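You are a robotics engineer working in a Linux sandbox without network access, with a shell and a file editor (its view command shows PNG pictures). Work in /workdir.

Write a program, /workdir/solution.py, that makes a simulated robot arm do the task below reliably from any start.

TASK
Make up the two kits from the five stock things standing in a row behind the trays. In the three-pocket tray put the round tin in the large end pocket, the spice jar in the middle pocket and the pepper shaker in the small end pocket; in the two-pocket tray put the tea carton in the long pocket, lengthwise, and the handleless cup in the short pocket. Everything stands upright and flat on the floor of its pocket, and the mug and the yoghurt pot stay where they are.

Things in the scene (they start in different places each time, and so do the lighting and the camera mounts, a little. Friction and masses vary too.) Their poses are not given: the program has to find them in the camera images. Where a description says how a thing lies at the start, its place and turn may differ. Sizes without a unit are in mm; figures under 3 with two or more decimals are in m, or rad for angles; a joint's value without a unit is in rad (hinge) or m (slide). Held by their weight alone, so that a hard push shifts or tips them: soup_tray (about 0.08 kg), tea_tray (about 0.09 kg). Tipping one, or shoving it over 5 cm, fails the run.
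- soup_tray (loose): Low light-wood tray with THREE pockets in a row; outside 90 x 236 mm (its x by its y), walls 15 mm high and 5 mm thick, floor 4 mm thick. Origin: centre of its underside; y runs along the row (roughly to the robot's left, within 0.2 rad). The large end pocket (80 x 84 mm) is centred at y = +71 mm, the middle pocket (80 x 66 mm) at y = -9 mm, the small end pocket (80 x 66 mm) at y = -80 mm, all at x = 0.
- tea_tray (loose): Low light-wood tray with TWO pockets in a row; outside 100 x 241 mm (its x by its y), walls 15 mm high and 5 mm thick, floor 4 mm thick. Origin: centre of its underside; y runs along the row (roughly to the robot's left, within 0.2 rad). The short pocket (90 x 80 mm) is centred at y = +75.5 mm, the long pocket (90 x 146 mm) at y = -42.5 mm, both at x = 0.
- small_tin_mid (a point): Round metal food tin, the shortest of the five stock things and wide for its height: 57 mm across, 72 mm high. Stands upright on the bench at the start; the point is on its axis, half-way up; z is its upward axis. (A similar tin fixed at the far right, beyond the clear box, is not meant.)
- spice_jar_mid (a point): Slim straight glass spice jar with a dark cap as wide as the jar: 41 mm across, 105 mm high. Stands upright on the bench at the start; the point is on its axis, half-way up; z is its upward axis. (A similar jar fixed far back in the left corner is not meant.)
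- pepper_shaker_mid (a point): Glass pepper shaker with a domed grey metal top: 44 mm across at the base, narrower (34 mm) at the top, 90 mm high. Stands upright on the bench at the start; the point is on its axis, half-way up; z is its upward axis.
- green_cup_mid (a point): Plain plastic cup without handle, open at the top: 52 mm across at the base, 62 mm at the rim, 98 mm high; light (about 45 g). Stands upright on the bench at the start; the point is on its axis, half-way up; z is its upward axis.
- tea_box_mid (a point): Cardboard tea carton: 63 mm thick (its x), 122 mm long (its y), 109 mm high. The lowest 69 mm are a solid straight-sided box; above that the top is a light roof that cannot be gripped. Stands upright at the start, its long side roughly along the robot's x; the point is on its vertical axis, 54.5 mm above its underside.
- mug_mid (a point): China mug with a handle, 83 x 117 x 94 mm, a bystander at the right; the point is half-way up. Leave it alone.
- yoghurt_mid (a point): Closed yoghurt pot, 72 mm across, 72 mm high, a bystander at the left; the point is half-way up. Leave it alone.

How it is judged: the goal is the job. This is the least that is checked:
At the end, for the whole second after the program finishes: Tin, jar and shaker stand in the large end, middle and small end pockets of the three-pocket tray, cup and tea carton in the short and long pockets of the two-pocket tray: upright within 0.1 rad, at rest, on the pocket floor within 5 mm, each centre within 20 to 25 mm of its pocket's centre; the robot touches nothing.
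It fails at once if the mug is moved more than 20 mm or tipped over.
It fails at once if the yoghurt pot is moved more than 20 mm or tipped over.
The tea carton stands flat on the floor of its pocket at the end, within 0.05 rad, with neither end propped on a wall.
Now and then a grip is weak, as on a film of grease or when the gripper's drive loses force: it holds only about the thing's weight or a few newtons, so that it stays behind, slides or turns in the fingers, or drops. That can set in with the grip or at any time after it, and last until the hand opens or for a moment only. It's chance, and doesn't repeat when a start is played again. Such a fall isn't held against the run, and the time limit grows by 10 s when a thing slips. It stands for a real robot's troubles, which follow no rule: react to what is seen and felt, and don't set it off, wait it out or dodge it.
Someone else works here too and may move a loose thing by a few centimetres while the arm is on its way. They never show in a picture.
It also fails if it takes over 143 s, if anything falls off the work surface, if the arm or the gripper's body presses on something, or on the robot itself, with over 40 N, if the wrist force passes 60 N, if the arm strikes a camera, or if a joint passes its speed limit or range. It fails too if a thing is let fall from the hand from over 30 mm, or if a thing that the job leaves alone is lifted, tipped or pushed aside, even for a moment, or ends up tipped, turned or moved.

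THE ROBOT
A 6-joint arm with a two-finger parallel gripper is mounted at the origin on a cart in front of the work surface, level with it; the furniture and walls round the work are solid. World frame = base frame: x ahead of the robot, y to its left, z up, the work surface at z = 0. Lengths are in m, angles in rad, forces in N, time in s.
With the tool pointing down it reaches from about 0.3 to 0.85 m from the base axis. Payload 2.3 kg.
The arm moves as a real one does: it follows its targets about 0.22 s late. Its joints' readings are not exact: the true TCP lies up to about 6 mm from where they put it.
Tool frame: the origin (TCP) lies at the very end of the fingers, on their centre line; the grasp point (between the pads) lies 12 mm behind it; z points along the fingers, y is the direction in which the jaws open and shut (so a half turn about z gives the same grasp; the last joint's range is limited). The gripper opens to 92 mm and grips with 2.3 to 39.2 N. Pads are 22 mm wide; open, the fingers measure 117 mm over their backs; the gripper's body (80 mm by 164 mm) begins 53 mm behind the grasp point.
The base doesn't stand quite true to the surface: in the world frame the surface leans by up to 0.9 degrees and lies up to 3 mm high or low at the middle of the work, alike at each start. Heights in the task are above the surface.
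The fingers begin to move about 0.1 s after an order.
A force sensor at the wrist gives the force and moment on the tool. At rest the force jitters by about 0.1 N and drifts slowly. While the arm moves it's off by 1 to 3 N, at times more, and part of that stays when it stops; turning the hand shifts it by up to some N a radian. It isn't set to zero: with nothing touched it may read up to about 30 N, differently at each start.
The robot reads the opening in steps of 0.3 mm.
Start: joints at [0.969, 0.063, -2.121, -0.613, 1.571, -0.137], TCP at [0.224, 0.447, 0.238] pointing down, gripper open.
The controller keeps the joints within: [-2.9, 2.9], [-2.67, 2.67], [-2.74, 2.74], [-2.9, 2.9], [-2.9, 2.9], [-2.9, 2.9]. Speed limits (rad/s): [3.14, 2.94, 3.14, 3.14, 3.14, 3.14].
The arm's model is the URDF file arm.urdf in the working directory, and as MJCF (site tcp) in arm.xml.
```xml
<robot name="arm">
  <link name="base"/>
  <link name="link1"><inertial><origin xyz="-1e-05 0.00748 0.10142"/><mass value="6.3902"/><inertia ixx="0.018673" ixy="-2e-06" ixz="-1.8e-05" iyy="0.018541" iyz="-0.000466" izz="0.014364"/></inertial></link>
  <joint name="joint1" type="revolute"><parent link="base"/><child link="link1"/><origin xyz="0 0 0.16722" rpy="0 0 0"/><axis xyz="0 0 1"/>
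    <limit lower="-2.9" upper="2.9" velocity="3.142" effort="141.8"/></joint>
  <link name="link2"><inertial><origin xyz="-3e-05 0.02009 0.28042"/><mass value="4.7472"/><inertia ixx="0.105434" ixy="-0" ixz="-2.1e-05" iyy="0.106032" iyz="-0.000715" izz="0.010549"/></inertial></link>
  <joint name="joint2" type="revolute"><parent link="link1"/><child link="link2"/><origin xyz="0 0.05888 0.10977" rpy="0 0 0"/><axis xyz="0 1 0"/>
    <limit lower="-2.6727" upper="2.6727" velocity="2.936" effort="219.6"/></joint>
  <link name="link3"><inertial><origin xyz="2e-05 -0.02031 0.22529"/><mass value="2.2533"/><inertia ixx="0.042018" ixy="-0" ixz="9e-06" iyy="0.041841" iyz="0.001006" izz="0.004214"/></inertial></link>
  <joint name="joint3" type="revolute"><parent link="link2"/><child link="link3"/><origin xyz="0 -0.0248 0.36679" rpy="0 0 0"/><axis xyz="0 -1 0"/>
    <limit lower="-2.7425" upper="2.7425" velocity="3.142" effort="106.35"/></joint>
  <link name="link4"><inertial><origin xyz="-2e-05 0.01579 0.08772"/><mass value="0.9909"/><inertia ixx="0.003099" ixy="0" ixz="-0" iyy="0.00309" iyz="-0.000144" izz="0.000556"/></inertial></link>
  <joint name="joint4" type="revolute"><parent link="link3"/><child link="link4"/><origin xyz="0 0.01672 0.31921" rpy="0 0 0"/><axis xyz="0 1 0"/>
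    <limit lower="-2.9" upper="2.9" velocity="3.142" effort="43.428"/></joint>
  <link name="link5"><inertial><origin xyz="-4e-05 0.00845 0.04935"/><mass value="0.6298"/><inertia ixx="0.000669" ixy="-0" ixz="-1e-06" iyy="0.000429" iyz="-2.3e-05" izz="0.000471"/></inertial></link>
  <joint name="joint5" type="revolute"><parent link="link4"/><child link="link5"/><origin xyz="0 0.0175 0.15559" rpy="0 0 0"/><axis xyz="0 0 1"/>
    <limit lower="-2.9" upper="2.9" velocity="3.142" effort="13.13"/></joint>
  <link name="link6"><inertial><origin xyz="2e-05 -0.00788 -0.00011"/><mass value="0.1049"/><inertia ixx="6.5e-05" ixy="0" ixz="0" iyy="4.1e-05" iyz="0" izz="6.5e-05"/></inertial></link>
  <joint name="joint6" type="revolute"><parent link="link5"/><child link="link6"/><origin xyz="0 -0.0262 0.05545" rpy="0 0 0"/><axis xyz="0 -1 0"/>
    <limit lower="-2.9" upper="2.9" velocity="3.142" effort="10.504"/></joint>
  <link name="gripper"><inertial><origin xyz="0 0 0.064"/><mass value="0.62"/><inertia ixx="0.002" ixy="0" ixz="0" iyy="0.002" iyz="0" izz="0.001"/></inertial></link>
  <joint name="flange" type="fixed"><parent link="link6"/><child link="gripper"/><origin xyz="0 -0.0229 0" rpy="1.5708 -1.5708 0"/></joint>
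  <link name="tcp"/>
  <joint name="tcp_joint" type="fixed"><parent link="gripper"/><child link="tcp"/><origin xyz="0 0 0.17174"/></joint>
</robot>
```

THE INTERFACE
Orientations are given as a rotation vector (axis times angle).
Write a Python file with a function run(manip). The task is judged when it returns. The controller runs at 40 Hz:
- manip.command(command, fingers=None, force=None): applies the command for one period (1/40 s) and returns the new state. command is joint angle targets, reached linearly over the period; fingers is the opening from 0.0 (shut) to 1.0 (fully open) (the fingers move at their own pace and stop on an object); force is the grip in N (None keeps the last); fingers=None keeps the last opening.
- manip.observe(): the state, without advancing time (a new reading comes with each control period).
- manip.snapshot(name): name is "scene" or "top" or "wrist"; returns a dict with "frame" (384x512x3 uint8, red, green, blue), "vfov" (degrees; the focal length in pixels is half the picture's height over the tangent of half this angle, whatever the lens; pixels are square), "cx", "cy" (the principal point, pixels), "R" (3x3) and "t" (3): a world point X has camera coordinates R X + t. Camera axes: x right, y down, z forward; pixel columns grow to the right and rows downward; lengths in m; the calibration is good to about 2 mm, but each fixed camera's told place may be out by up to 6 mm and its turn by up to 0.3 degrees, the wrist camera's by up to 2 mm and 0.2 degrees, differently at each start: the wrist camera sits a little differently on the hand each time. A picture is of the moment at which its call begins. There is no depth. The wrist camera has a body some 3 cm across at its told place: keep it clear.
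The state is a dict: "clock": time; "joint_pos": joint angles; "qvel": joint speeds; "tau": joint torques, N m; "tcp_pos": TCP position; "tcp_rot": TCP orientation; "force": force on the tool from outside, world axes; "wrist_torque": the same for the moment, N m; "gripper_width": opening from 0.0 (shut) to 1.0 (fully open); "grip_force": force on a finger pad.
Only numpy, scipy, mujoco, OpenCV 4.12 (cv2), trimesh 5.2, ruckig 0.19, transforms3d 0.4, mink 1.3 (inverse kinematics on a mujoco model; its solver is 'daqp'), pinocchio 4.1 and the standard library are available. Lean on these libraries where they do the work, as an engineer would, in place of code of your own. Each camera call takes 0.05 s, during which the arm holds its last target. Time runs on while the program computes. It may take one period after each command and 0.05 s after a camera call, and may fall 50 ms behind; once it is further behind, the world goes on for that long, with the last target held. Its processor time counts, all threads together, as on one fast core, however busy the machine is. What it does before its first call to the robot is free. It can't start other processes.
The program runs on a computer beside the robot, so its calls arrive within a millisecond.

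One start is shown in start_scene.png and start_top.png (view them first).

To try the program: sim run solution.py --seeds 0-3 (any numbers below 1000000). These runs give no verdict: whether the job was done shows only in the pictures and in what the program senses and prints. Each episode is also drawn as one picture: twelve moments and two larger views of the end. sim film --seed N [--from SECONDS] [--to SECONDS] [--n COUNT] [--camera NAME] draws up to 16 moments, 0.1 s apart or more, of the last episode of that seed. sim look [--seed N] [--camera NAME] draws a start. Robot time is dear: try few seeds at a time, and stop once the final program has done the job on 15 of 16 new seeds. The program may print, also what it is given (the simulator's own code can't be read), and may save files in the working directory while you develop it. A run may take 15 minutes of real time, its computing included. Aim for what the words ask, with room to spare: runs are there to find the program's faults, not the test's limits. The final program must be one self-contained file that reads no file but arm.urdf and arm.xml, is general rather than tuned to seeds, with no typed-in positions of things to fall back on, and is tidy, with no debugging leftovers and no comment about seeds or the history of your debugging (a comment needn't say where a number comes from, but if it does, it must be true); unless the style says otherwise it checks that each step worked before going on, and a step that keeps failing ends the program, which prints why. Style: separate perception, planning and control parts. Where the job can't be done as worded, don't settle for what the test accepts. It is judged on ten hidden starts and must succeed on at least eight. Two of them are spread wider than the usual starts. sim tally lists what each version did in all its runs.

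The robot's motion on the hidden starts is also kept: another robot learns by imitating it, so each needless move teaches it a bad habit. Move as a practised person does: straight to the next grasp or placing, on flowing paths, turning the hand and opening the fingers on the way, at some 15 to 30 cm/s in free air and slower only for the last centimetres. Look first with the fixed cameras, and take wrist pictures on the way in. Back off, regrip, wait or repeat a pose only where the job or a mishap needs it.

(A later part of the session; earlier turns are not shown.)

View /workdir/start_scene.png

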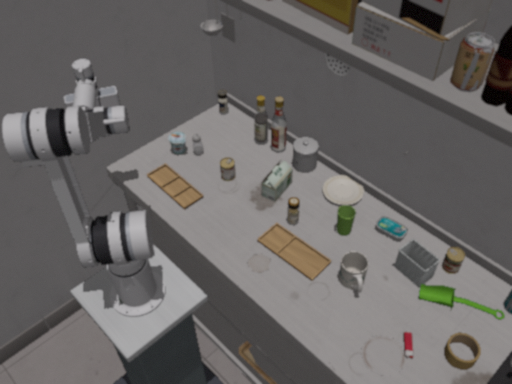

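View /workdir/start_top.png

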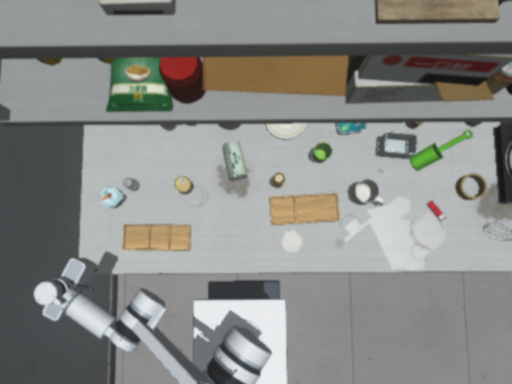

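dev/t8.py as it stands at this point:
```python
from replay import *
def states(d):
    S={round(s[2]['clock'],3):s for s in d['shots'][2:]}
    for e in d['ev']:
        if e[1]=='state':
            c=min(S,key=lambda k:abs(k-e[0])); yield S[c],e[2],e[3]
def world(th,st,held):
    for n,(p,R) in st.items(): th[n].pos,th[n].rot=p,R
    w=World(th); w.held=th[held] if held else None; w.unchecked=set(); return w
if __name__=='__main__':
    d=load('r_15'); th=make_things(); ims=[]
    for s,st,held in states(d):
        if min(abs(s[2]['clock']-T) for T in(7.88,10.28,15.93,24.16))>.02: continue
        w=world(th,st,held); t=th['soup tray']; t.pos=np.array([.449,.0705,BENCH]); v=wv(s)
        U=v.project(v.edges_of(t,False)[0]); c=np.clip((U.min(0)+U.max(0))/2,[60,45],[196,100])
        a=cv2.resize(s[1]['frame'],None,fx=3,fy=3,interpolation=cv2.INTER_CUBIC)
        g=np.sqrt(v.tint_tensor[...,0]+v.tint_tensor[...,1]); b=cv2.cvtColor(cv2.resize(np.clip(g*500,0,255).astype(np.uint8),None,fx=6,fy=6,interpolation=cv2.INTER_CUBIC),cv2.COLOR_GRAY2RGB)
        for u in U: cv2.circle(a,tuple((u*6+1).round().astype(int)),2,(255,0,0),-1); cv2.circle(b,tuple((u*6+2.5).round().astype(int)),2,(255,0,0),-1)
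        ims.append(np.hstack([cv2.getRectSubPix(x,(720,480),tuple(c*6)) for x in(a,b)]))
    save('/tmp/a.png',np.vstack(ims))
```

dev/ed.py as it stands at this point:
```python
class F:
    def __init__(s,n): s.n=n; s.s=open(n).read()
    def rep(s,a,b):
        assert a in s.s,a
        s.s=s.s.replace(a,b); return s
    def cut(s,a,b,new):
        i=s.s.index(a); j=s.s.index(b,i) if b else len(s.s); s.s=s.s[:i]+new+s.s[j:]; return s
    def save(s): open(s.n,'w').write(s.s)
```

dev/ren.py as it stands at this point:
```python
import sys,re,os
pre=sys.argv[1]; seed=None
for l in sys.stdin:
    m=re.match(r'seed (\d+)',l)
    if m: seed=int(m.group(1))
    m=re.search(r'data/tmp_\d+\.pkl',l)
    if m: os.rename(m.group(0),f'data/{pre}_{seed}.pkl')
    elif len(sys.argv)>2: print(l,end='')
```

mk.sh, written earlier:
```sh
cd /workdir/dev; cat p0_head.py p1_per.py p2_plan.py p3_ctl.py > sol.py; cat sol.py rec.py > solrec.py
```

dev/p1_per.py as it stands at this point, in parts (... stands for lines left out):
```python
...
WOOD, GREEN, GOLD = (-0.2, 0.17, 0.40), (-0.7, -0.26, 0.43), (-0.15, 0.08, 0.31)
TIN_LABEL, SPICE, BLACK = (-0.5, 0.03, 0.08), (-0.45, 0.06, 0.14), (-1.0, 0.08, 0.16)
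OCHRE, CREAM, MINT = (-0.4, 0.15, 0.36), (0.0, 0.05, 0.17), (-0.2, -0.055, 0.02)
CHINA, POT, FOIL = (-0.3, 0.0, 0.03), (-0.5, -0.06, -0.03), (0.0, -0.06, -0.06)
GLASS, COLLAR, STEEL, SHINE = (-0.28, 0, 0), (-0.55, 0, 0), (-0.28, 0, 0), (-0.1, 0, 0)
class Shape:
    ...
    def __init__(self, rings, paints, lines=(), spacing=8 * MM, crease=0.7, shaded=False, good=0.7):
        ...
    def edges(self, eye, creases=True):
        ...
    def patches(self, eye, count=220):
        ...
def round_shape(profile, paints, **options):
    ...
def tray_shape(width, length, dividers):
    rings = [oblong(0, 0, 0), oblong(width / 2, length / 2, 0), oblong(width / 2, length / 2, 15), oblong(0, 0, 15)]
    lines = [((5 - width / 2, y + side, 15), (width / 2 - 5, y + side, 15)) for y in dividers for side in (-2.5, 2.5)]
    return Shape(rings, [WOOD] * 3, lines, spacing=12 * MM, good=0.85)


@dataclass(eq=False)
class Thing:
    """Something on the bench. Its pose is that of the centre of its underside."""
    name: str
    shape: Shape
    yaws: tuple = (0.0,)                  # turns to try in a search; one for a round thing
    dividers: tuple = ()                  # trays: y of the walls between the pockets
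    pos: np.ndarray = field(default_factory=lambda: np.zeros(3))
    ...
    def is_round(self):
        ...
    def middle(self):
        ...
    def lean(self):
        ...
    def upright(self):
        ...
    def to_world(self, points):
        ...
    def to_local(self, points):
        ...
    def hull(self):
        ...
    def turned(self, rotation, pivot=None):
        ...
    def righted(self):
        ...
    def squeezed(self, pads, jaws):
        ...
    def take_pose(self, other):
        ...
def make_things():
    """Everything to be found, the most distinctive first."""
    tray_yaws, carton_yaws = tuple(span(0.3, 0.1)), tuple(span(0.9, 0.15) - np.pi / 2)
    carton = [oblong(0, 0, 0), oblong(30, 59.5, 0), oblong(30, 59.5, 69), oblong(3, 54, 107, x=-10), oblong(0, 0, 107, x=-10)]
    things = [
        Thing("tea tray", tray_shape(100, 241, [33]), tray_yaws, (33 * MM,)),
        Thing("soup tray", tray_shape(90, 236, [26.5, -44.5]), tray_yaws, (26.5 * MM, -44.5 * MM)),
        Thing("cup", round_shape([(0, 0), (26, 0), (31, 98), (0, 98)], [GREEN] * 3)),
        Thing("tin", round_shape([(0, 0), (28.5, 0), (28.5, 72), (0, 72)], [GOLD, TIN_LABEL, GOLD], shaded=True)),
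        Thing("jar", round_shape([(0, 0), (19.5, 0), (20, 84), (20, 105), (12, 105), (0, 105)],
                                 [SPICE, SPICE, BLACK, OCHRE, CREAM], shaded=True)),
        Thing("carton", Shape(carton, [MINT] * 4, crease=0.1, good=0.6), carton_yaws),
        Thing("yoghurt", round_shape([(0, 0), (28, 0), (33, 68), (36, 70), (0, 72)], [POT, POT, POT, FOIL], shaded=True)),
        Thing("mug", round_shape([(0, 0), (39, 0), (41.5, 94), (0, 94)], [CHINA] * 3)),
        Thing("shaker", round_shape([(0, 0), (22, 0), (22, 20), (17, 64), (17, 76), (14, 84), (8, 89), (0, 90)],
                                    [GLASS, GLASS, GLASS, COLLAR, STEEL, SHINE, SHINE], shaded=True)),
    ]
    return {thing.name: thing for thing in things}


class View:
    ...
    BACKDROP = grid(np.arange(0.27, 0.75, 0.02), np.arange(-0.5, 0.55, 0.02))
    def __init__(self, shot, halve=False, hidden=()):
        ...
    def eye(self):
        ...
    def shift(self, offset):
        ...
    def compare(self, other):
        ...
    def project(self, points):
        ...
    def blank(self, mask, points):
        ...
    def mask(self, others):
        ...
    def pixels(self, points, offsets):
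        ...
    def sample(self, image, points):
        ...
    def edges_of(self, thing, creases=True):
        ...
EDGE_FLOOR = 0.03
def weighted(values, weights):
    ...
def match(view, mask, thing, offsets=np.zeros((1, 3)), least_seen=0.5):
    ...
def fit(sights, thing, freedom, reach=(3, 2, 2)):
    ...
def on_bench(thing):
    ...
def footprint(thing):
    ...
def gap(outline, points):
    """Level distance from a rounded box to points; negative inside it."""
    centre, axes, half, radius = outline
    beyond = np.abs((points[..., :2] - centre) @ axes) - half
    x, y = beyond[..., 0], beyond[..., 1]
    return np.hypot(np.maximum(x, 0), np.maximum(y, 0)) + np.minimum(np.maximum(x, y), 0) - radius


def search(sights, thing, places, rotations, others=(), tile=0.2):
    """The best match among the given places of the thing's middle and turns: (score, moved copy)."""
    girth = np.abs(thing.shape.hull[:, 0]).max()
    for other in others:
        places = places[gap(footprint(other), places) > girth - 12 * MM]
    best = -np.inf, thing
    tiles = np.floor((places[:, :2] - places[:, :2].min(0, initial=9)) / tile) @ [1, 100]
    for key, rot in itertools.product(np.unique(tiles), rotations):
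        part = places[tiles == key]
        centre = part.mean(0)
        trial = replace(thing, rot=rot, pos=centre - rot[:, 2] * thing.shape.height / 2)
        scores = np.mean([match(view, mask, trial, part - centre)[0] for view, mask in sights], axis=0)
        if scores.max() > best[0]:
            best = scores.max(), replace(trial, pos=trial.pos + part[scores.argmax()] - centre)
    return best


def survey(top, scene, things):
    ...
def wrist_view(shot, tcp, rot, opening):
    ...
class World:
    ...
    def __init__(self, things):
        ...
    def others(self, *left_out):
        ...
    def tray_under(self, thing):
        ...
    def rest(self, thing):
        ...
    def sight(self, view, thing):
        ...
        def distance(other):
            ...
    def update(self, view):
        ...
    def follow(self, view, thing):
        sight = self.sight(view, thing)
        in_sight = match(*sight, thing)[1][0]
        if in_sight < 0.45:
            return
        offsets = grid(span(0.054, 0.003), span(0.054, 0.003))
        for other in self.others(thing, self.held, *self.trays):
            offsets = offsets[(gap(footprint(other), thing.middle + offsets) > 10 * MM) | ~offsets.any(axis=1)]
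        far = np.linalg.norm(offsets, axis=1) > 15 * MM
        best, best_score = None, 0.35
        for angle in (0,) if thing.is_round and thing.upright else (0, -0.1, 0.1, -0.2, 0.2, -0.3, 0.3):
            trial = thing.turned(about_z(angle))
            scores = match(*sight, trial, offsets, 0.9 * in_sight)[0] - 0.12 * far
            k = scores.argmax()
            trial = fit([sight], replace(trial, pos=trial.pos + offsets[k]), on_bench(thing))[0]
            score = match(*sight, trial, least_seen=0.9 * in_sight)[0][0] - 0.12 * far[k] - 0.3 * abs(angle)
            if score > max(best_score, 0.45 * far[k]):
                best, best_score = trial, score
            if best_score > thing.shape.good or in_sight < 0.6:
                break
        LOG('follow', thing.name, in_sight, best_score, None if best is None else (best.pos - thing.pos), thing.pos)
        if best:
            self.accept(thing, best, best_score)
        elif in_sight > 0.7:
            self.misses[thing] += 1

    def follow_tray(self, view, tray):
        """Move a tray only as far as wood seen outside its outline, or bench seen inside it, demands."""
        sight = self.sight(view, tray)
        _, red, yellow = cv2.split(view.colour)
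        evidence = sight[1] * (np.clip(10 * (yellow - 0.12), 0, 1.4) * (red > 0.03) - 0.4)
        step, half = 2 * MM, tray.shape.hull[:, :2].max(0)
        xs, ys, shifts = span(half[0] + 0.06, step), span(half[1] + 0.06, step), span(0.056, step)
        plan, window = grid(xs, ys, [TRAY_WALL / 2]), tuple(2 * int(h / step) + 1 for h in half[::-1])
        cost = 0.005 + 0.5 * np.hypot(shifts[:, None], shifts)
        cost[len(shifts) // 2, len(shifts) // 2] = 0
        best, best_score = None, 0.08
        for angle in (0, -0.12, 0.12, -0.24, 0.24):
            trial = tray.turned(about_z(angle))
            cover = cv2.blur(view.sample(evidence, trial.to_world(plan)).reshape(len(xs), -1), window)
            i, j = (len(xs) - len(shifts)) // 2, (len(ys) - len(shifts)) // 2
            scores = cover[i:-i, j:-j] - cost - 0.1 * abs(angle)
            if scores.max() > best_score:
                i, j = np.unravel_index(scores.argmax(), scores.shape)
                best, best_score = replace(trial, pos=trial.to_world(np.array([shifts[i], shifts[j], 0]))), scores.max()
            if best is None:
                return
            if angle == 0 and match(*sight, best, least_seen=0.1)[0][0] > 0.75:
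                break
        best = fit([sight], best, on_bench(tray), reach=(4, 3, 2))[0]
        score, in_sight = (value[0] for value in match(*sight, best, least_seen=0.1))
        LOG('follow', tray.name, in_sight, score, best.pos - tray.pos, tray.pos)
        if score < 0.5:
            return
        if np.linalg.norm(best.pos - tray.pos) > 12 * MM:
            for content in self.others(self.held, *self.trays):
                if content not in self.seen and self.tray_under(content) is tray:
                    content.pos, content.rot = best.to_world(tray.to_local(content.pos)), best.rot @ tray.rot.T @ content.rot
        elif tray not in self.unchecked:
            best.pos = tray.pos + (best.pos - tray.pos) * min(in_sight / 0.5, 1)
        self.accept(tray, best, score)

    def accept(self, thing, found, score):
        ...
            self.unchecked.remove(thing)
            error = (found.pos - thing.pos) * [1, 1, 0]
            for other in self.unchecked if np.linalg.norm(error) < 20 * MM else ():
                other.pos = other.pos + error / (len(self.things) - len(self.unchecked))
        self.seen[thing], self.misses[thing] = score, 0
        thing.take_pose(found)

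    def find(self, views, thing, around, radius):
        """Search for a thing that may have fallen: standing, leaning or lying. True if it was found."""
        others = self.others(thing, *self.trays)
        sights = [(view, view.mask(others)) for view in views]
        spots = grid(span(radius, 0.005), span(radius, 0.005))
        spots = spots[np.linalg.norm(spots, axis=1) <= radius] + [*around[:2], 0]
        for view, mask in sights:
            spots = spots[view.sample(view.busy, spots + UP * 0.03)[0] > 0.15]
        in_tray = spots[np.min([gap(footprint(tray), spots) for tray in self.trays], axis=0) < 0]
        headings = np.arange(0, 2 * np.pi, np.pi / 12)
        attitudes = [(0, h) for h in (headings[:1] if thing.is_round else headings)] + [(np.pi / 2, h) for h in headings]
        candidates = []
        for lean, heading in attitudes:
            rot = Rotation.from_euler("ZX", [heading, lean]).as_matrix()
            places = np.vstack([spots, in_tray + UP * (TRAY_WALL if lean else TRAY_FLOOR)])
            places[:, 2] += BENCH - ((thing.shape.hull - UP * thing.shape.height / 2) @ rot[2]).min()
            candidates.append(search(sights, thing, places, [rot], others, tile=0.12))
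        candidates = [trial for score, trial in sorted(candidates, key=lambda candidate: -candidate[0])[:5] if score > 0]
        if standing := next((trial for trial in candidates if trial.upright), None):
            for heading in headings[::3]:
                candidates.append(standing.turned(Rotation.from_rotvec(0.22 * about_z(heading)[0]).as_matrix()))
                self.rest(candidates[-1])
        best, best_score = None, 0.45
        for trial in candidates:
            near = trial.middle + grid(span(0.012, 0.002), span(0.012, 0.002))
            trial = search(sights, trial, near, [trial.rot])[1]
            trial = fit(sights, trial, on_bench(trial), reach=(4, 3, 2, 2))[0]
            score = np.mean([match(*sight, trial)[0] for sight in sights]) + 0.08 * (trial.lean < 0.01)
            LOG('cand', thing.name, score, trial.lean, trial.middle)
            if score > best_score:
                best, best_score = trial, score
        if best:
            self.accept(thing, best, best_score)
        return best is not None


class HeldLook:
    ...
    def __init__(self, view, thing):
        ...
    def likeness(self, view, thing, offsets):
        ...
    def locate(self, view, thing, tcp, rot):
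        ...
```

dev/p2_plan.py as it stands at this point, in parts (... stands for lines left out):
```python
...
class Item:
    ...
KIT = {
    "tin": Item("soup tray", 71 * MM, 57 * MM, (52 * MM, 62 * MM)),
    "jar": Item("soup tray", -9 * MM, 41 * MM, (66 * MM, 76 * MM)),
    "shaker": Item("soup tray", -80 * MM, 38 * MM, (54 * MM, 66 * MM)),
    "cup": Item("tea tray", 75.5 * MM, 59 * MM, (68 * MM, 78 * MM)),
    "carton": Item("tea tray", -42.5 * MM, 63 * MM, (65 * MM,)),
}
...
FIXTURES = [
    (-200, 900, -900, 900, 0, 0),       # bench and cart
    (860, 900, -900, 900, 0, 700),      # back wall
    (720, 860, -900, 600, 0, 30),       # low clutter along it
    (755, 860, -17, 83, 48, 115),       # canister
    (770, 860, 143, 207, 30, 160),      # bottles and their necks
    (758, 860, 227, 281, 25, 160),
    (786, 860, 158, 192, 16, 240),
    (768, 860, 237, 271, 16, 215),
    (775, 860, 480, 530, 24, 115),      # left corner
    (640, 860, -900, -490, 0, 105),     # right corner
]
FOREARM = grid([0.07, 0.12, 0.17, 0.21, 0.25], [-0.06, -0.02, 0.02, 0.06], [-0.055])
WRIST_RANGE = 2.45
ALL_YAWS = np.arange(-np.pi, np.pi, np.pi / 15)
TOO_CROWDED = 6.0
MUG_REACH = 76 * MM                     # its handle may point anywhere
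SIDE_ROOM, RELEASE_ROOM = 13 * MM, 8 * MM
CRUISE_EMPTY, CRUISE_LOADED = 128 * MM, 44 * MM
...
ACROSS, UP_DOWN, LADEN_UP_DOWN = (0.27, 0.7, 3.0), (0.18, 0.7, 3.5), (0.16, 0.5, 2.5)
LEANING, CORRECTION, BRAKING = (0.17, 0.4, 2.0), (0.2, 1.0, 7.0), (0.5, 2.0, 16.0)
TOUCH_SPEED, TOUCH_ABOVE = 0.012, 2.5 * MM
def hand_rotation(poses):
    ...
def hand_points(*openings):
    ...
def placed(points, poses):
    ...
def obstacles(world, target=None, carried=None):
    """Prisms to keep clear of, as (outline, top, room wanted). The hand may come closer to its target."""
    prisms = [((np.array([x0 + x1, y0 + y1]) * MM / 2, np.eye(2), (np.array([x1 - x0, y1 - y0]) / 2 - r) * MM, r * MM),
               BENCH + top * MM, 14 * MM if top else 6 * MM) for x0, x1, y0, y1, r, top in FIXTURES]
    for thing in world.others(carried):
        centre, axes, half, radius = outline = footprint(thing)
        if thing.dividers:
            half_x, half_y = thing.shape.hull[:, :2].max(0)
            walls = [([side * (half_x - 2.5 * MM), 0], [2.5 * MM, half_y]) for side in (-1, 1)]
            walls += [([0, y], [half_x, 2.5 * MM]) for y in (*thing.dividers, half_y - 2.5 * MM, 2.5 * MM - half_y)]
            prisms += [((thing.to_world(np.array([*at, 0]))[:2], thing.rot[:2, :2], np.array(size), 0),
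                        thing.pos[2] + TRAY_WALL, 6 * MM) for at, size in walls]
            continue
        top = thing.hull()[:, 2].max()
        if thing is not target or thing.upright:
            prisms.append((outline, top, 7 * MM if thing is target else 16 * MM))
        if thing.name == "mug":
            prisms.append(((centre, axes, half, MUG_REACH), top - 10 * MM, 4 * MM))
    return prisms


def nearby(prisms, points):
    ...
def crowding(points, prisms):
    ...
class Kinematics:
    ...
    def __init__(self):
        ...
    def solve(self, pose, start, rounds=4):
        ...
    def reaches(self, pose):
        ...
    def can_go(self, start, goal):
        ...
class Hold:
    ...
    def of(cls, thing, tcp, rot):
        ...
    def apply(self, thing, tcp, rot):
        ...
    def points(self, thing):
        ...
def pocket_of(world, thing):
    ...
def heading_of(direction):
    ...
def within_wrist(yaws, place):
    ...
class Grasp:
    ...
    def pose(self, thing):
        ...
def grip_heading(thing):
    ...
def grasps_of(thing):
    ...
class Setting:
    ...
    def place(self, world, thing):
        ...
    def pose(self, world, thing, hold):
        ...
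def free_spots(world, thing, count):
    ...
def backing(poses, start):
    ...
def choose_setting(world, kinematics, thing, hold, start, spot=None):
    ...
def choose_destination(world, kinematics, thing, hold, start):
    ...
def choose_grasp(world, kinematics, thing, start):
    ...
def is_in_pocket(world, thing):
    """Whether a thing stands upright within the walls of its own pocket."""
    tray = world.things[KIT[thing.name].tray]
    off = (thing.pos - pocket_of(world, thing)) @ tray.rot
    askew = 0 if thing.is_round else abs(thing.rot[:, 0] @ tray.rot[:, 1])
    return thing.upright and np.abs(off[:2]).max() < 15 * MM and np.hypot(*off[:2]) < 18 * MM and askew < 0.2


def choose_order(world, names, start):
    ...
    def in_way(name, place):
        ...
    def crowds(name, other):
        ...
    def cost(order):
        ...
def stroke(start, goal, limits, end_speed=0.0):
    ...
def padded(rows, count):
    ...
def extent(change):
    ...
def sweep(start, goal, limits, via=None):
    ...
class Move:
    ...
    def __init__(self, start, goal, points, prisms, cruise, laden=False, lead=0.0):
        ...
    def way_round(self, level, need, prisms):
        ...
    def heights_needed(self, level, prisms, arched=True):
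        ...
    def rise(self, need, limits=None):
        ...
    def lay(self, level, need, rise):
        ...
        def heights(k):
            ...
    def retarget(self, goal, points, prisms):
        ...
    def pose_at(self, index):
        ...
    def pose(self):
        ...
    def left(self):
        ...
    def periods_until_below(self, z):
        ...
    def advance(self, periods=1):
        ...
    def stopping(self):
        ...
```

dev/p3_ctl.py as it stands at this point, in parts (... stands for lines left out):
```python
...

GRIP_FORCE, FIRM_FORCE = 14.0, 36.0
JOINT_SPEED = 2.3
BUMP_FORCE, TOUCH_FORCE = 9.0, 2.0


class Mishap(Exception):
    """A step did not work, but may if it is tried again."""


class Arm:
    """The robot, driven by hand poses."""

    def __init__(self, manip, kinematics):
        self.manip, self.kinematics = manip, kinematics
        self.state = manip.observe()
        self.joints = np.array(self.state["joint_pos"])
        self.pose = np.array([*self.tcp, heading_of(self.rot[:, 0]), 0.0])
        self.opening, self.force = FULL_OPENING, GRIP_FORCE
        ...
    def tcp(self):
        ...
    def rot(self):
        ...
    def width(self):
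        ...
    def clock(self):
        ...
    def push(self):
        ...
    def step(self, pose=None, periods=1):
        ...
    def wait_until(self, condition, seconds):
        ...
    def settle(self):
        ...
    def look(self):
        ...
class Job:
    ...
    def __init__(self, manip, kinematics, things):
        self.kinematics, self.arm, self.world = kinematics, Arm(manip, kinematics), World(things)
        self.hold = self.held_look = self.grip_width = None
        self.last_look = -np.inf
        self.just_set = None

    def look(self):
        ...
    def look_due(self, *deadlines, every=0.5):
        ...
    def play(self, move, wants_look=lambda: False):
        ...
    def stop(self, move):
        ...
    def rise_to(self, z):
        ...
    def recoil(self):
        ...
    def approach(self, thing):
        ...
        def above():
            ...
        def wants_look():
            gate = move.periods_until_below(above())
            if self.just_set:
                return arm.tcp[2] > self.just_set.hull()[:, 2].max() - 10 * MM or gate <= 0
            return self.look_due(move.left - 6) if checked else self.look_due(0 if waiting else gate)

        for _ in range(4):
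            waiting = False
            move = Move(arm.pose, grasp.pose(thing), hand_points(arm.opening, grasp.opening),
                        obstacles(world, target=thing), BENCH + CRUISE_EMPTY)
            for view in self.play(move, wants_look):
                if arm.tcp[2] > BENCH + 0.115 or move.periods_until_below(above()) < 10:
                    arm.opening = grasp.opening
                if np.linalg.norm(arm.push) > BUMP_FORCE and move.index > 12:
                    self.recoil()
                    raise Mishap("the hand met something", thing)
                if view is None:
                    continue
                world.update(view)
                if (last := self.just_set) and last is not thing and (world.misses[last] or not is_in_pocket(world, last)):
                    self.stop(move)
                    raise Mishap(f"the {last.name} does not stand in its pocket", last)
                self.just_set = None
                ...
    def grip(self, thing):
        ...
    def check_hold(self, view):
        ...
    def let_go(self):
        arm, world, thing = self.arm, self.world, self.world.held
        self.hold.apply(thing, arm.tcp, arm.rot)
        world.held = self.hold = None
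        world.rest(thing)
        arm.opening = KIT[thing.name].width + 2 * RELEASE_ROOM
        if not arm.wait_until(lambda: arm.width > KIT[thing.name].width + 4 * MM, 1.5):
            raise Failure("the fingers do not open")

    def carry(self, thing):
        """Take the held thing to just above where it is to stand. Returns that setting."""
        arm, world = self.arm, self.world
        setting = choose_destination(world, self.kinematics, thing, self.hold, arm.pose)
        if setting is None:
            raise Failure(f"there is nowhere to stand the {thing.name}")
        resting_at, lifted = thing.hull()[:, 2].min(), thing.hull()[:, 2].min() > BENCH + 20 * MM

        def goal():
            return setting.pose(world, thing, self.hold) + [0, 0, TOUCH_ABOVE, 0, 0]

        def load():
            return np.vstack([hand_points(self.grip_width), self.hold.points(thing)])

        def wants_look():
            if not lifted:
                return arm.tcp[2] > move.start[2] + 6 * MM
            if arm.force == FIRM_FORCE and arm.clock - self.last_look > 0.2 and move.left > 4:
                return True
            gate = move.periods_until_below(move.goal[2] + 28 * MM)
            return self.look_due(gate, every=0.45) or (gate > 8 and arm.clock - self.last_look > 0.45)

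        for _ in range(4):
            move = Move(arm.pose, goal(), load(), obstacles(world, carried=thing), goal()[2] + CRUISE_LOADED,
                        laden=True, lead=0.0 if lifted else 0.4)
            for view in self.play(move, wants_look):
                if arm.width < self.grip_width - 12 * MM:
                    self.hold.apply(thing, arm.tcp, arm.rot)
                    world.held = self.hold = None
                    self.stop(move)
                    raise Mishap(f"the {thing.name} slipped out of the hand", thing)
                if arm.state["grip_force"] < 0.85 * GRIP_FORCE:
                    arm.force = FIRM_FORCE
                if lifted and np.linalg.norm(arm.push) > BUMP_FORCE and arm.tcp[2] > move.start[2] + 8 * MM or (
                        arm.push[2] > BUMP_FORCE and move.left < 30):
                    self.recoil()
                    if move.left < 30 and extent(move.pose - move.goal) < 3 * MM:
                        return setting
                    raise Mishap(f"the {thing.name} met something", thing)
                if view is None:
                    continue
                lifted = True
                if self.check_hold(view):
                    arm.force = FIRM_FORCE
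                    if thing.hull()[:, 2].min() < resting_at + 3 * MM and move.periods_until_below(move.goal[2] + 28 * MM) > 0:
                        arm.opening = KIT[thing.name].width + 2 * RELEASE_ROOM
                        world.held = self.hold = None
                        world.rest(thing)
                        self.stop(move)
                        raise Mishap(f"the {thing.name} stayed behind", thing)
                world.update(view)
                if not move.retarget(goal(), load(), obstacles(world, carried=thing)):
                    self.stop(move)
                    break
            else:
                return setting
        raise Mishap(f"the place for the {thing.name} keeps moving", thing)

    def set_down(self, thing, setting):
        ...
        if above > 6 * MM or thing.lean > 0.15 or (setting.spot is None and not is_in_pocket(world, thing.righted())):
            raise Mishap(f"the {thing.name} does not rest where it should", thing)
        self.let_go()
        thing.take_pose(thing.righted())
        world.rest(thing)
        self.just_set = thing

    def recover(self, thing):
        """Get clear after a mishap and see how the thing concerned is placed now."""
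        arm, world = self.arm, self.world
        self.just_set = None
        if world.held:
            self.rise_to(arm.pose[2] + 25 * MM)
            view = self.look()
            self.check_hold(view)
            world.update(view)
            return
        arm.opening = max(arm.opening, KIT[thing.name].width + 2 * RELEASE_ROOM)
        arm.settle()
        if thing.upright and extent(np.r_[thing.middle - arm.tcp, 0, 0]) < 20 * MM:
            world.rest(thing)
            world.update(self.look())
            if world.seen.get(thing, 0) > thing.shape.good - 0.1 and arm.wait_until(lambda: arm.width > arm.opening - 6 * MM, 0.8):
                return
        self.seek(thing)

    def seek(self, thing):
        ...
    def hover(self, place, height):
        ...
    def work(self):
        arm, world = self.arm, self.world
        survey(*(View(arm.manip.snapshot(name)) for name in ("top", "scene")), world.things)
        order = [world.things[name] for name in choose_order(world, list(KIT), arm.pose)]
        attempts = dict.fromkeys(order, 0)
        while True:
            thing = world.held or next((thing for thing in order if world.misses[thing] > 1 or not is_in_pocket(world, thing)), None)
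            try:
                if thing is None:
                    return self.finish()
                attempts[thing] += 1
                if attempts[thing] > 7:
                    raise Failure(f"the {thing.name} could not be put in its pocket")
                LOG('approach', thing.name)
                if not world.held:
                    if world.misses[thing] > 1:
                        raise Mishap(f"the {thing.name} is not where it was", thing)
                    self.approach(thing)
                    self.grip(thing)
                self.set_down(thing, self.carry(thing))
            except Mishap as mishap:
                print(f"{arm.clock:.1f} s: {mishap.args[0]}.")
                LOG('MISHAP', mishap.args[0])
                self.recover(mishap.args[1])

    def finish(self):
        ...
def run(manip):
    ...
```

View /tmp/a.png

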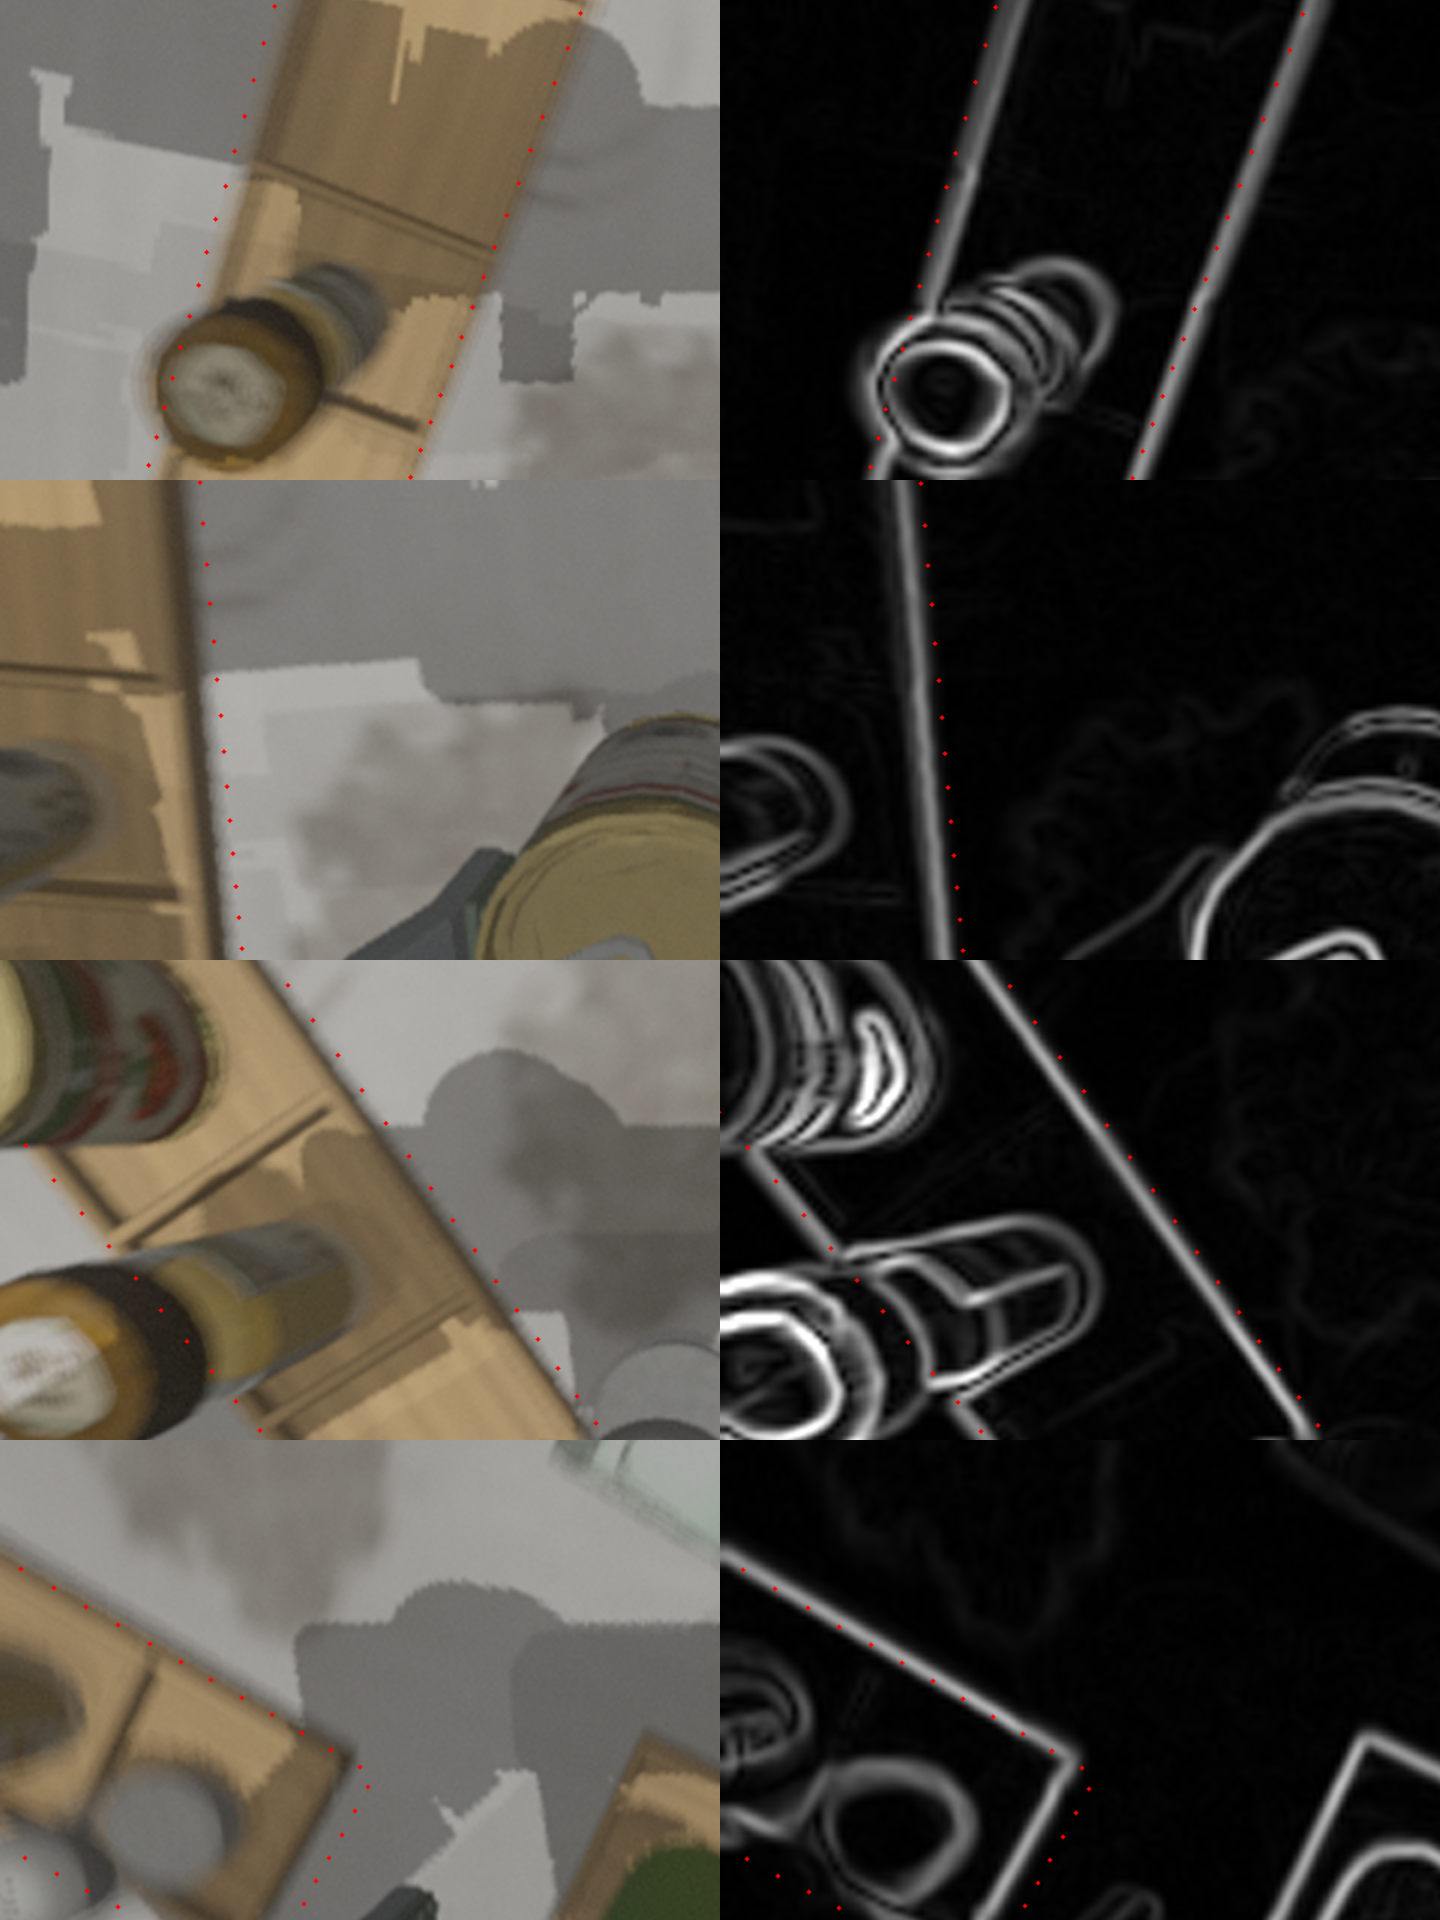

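```bash
cd /workdir/dev; export OPENBLAS_NUM_THREADS=1; cat > t9.py <<'E'
from t8 import *
for run in range(10,18):
    d=load(f'r_{run}'); L=d['log']; tt=np.array([l[3]['clock'] for l in L]); rows=[]; th=make_things()
    gt={e[2]:e[0] for e in d['ev'][::-1] if e[1]=='grip'}
    for s,st,held in states(d):
        c=s[2]['clock']; i=np.argmin(abs(tt-c)); 
        if i<1 or abs(tt[i]-c)>.01: continue
        a,b=L[i-1][3],L[i][3]; dt=b['clock']-a['clock']; Ra,Rb=[Rotation.from_rotvec(x['tcp_rot']) for x in(a,b)]
        vel=(b['tcp_pos']-a['tcp_pos'])/dt; om=(Rb*Ra.inv()).as_rotvec()/dt; w=world(th,st,held); v=wv(s)
        for k,n in enumerate(['cup','jar','shaker','tin']):
            t=th[n]
            if c>=gt[n] or (n=='tin' and run in(13,16)): continue
            sg=w.sight(v,t)
            if match(*sg,t)[1][0]<.8: continue
            w.follow(v,t)
            if w.seen.get(t,0)<.7: continue
            m=t.middle+UP*.02; u=vel+np.cross(om,m-b['tcp_pos']); r=m-v.eye; proj=lambda x: (x-r*x[2]/r[2])[:2]; R=Rb.as_matrix()
            for j in(0,1):
                row=np.zeros(12); row[2*k+j]=1; row[8]=proj(u)[j]; row[9:]=[proj(R[:,q])[j] for q in range(3)]; rows.append((row,t.pos[j]))
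    A=np.array([r[0] for r in rows]); y=np.array([r[1] for r in rows]); x=np.linalg.lstsq(A,y,rcond=None)[0]; x0=np.linalg.lstsq(A[:,:8],y,rcond=None)[0]; x1=np.linalg.lstsq(A[:,:9],y,rcond=None)[0]
    print(run,len(y),'tau %.1f ms'%(x[8]*1e3),'mount',(x[9:]*1e3).round(1),'rms %.2f -> %.2f -> %.2f'%(np.std(A[:,:8]@x0-y)*1e3,np.std(A[:,:9]@x1-y)*1e3,np.std(A@x-y)*1e3))
E
python t9.py
```

```text
10 26 tau -0.4 ms mount [-3.6 -0.3  0.9] rms 0.65 -> 0.65 -> 0.50
11 22 tau 12.4 ms mount [-2.5  0.8  0.4] rms 1.25 -> 0.79 -> 0.62
12 44 tau 1.5 ms mount [ 0.5 -1.4 -0.9] rms 0.74 -> 0.74 -> 0.56
13 38 tau 0.2 ms mount [-1.4  0.  -0.3] rms 0.49 -> 0.48 -> 0.32
14 16 tau -1.6 ms mount [ 0.6 -0.6 -3.4] rms 0.67 -> 0.63 -> 0.23
15 18 tau 18.0 ms mount [6.3 3.4 1.5] rms 1.21 -> 0.63 -> 0.44
16 42 tau 1.5 ms mount [-0.9  1.4 -1.3] rms 0.81 -> 0.79 -> 0.46
17 62 tau 0.5 ms mount [ 1.2 -1.5 -0.9] rms 1.04 -> 1.04 -> 0.57
```

```bash
cd /workdir/dev; export OPENBLAS_NUM_THREADS=1; cat > t10.py <<'E'
from t8 import *
data=[]
for run in (4,10,12,14,15,7):
    d=load(f'r_{run}')
    for s,st,held in states(d):
        th=make_things() if not data else th; w=world(th,st,held); v=wv(s); sg=w.sight(v,th['yoghurt'])
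        if match(*sg,th['yoghurt'])[1][0]>.8: data.append((sg,th['yoghurt'].pos.copy(),run))
print(len(data))
for prof in ([(28,0),(33,68),(36,70)],[(26,0),(30,70),(33,71)],[(26,0),(30,70),(34,71)],[(24,0),(29,70),(33,71)],[(26,0),(30,70),(32,71)],[(28,0),(31,70),(35,71)],[(25,0),(28,70),(31,71)]):
    t=Thing('y',round_shape([(0,0),*prof,(0,72)],[POT,POT,POT,FOIL],shaded=True)); sc=[]; P={}
    for sg,p,run in data:
        t.pos=p; g=search([sg],t,t.middle+grid(span(.02,.002),span(.02,.002)),[np.eye(3)])[1]; g=fit([sg],g,on_bench(g))[0]; sc.append(match(*sg,g)[0][0]); P.setdefault(run,[]).append(g.pos[:2])
    print(prof,np.mean(sc),np.percentile(sc,10),np.mean([np.std(v,0) for v in P.values()])*1e3)
E
python t10.py
```

```text
47
[(28, 0), (33, 68), (36, 70)] 0.49279535 0.2645586 1.3544440739525563
[(26, 0), (30, 70), (33, 71)] 0.41517383 0.19047758 3.0219516750192525
[(26, 0), (30, 70), (34, 71)] 0.43689552 0.20065062 2.737971354519699
[(24, 0), (29, 70), (33, 71)] 0.41380793 0.15228955 3.418218534752428
[(26, 0), (30, 70), (32, 71)] 0.42175493 0.1960524 3.3286386351898676
[(28, 0), (31, 70), (35, 71)] 0.43314466 0.24126226 2.111468413616326
[(25, 0), (28, 70), (31, 71)] 0.39777422 0.17065121 4.134503922136428
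```

```bash
cd /workdir/dev; python - <<'E'
from ed import F
f=F('p1_per.py')
f.rep("    pos: np.ndarray = field(","    bystander: bool = False\n    pos: np.ndarray = field(")
f.rep("[POT, POT, POT, FOIL], shaded=True)),","[POT, POT, POT, FOIL], shaded=True),\n              bystander=True),").rep("[CHINA] * 3)),","[CHINA] * 3), bystander=True),")
f.rep("        offsets = grid(span(0.054, 0.003), span(0.054, 0.003))\n","        stray = 12 * MM if thing.bystander else 54 * MM\n        offsets = grid(span(stray, 3 * MM), span(stray, 3 * MM))\n")
f.rep("best, best_score = None, 0.35","best, best_score = None, 0.55 if thing.bystander else 0.35")
f.cut("        if np.linalg.norm(best.pos - tray.pos) > 12 * MM:","        self.accept(tray",'''        if np.linalg.norm(best.pos - tray.pos) < 12 * MM and tray not in self.unchecked:
            best.pos = tray.pos + (best.pos - tray.pos) * min(in_sight / 0.4, 1)
        for content in self.others(self.held, *self.trays):
            if content not in self.seen and self.tray_under(content) is tray:
                content.pos, content.rot = best.to_world(tray.to_local(content.pos)), best.rot @ tray.rot.T @ content.rot
''')
f.rep("def search(sights,",'''def walls(tray):
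    """The outlines of a tray's walls."""
    half_x, half_y = tray.shape.hull[:, :2].max(0)
    half = 2.5 * MM
    boxes = [((side * (half_x - half), 0), (half, half_y)) for side in (-1, 1)]
    boxes += [((0, y), (half_x, half)) for y in (*tray.dividers, half_y - half, half - half_y)]
    return [(tray.to_world(np.array([*at, 0]))[:2], tray.rot[:2, :2], np.array(size), 0) for at, size in boxes]


def search(sights,''')
f.rep("""        if standing := next((trial for trial in candidates if trial.upright), None):
            for heading in headings[::3]:
                candidates.append(standing.turned(Rotation.from_rotvec(0.22 * about_z(heading)[0]).as_matrix()))
                self.rest(candidates[-1])
""","""        if standing := next((trial for trial in candidates if trial.upright), None):
            for heading in headings[::2]:
                leaning = standing.turned(Rotation.from_rotvec(0.2 * about_z(heading)[0]).as_matrix())
                self.rest(leaning)
                candidates.append(leaning)
""")
f.rep("""            LOG('cand'""","""            if 0.01 < trial.lean < 0.7 and not self.propped(trial):
                continue
            LOG('cand'""")
f.rep("    def find(self,",'''    def propped(self, thing):
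        """Whether a tray's wall lies under the raised side of a thing's base."""
        base = thing.to_world(thing.shape.edge_at[thing.shape.edge_at[:, 2] < MM])
        raised = base[base[:, 2] > thing.pos[2]]
        return any(gap(wall, raised).min() < 2 * MM for tray in self.trays for wall in walls(tray))

    def find(self,''')
f.save()
f=F('p2_plan.py')
f.cut("        centre, axes, half, radius = outline = footprint(thing)","    return prisms",'''        outline, top = footprint(thing), thing.hull()[:, 2].max()
        if thing.dividers:
            prisms += [(wall, top, 6 * MM) for wall in walls(thing)]
        elif thing is not target or thing.upright:
            prisms.append((outline, top, 7 * MM if thing is target else 16 * MM))
        if thing.name == "mug":
            prisms.append(((*outline[:3], MUG_REACH), top - 10 * MM, 4 * MM))
''')
f.rep("np.abs(off[:2]).max() < 15 * MM and np.hypot(*off[:2]) < 18 * MM","np.hypot(*off[:2]) < 19 * MM")
f.save()
f=F('p3_ctl.py')
f.rep("            return self.look_due(gate, every=0.45) or","            return self.look_due(gate, move.left - 13, every=0.45) or")
f.rep("""                if arm.state["grip_force"] < 0.85 * GRIP_FORCE:
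                    arm.force = FIRM_FORCE
""","""                weak_for = weak_for + DT if arm.state["grip_force"] < 0.85 * GRIP_FORCE else 0
                if weak_for:
                    arm.force = FIRM_FORCE
                if weak_for > 0.06 and not lifted and move.pose[2] < move.start[2] + 12 * MM:
                    self.leave(move, "got only a weak grip")
""")
f.rep("""        def goal():
            return setting.pose""","""        weak_for = 0

        def goal():
            return setting.pose""")
f.cut("""                        arm.opening = KIT[thing.name].width + 2 * RELEASE_ROOM
                        world.held""","                world.update(view)\n                if not move.retarget(goal()",'''                        self.leave(move, "stayed behind")
''')
f.rep("    def carry(self",'''    def leave(self, move, reason):
        """Give up a grip on a thing that has not left the ground."""
        thing = self.world.held
        self.arm.opening = KIT[thing.name].width + 2 * SIDE_ROOM
        self.world.held = self.hold = None
        self.world.rest(thing)
        self.stop(move)
        raise Mishap(f"the {thing.name} {reason}", thing, undisturbed=True)

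    def carry(self''')
f.rep('''    """A step did not work, but may if it is tried again."""
''','''    """A step did not work, but may if it is tried again."""

    def __init__(self, reason, thing, undisturbed=False):
        super().__init__(reason)
        self.thing, self.undisturbed = thing, undisturbed
''')
f.cut("    def recover(self","        self.just_set = None\n        if world.held",'''    def recover(self, mishap):
        """Get clear after a mishap and see how the thing concerned is placed now."""
        arm, world, thing = self.arm, self.world, mishap.thing
''')
f.cut("        if thing.upright and extent(np.r_","        self.seek(thing)\n\n    def seek",'''        if mishap.undisturbed or (thing.upright and np.linalg.norm((thing.middle - arm.tcp)[:2]) < 20 * MM):
            world.rest(thing)
            world.update(self.look())
            sure = mishap.undisturbed or world.seen.get(thing, 0) > thing.shape.good - 0.1
            if sure and arm.wait_until(lambda: arm.width > arm.opening - 6 * MM, 0.8):
                return
''')
f.rep("self.recover(mishap.args[1])","self.recover(mishap)").rep("{mishap.args[0]}","{mishap}")
f.rep("""                    if world.misses[thing] > 1:
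""","""                    if is_in_pocket(world, thing):
""")
f.save()
E
cat > topple.py <<'E'

# development only: topple things on purpose half-way to the pocket, to exercise the recovery
_carry = Job.carry; _done = set()
def _c(self, thing):
    arm, world = self.arm, self.world
    if thing.name in TOPPLE and thing.name not in _done:
        _done.add(thing.name); rng = np.random.default_rng(int(thing.pos[1] * 1e3) % 1000)
        if TOPPLE[thing.name] == 'bench':
            spots = free_spots(world, thing, 5000); room = np.min([gap(footprint(o), spots) for o in world.others(thing)], axis=0)
            spots = spots[(room > .075) & (spots[:, 0] > .42) & (spots[:, 0] < .64) & (np.abs(spots[:, 1]) < .35)]
            if not len(spots): return _carry(self, thing)
            spot = spots[np.argmin(np.linalg.norm(spots - thing.pos, axis=1))] + UP * .018; tilt = rng.choice([-.6, .75])
        else:
            tray = world.things[KIT[thing.name].tray]
            spot = pocket_of(world, thing) + tray.rot[:, 0] * rng.uniform(.03, .05) + UP * .022; tilt = 0
        yaw = heading_of(spot) + rng.choice([-1, 1]) * rng.uniform(.6, 1.8) if tilt else arm.pose[3]
        goal = np.array([0, 0, 0, yaw, tilt]); goal[:3] = spot - hand_rotation(goal) @ self.hold.pos
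        move = Move(arm.pose, goal, np.vstack([hand_points(self.grip_width), self.hold.points(thing)]), obstacles(world, carried=thing), arm.pose[2] + .05)
        for _ in self.play(move): pass
        arm.settle(); self.hold.apply(thing, arm.tcp, arm.rot); arm.opening = FULL_OPENING; world.held = self.hold = None
        arm.wait_until(lambda: False, .5)
        raise Mishap('TEST toppled ' + thing.name, thing)
    return _carry(self, thing)
Job.carry = _c
E
cat > gt.sh <<'E'
cd /workdir; sh dev/mk.sh; (cat dev/sol.py; echo "TOPPLE=$3"; cat dev/topple.py dev/rec.py) > dev/soltop.py; sim run dev/soltop.py --seeds $1-$2 | python dev/ren.py t v | sed 's/peaks (forces.*limit)://; /printed:/d'
E
sh mk.sh; export OPENBLAS_NUM_THREADS=1; python fake.py 0 1; sh gt.sh 18 19 "dict(jar='bench',shaker='bench',cup='bench',tin='bench')"
```

```text
Both kits are made up.
0 T 30.3 qv 1.14 q3 -2.66 q6 0.78 slow [(0.1, 0.519), (8.23, 0.101), (14.25, 0.046)]
    tin(y0.2 t0.00 h52 o83 c0.7) cup(y-0.0 t0.00 h68 o85 c0.2) carton(y-0.4 t0.00 h65 o89 c1.1) shaker(y-1.3 t0.00 h54 o64 c0.8) jar(y0.2 t0.00 h66 o67 c0.3)
seed 18: stopped at 36.24 s: the arm or the gripper's body pressed on something with over 40 N (gripper body/arm wrist3 on spice_jar_c1) (36.24 s, 1.37 s of it while the program computed)
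   {'wrist_N': 43.27, 'joint_speed': 0.32}; upsets: ['small_tin was moved 35 mm at 2.4 s']
    6.6 s: TEST toppled cup.
    27.2 s: TEST toppled shaker.
    32.0 s: the shaker is not where it was.
seed 19: ran (32.12 s, 1.15 s of it while the program computed)
   {'wrist_N': 6.16, 'joint_speed': 0.3}
    6.3 s: TEST toppled shaker.
    10.6 s: the fingers did not close on the shaker.
    14.3 s: the fingers did not close on the shaker.
    18.0 s: the fingers did not close on the shaker.
    21.7 s: the fingers did not close on the shaker.
    25.4 s: the fingers did not close on the shaker.
    29.1 s: the fingers did not close on the shaker.
    Stopped: the shaker could not be put in its pocket.
seed 18 drawn, picture: /workdir/pics/film_53_18.png
seed 19 drawn, picture: /workdir/pics/film_53_19.png
2 run
```

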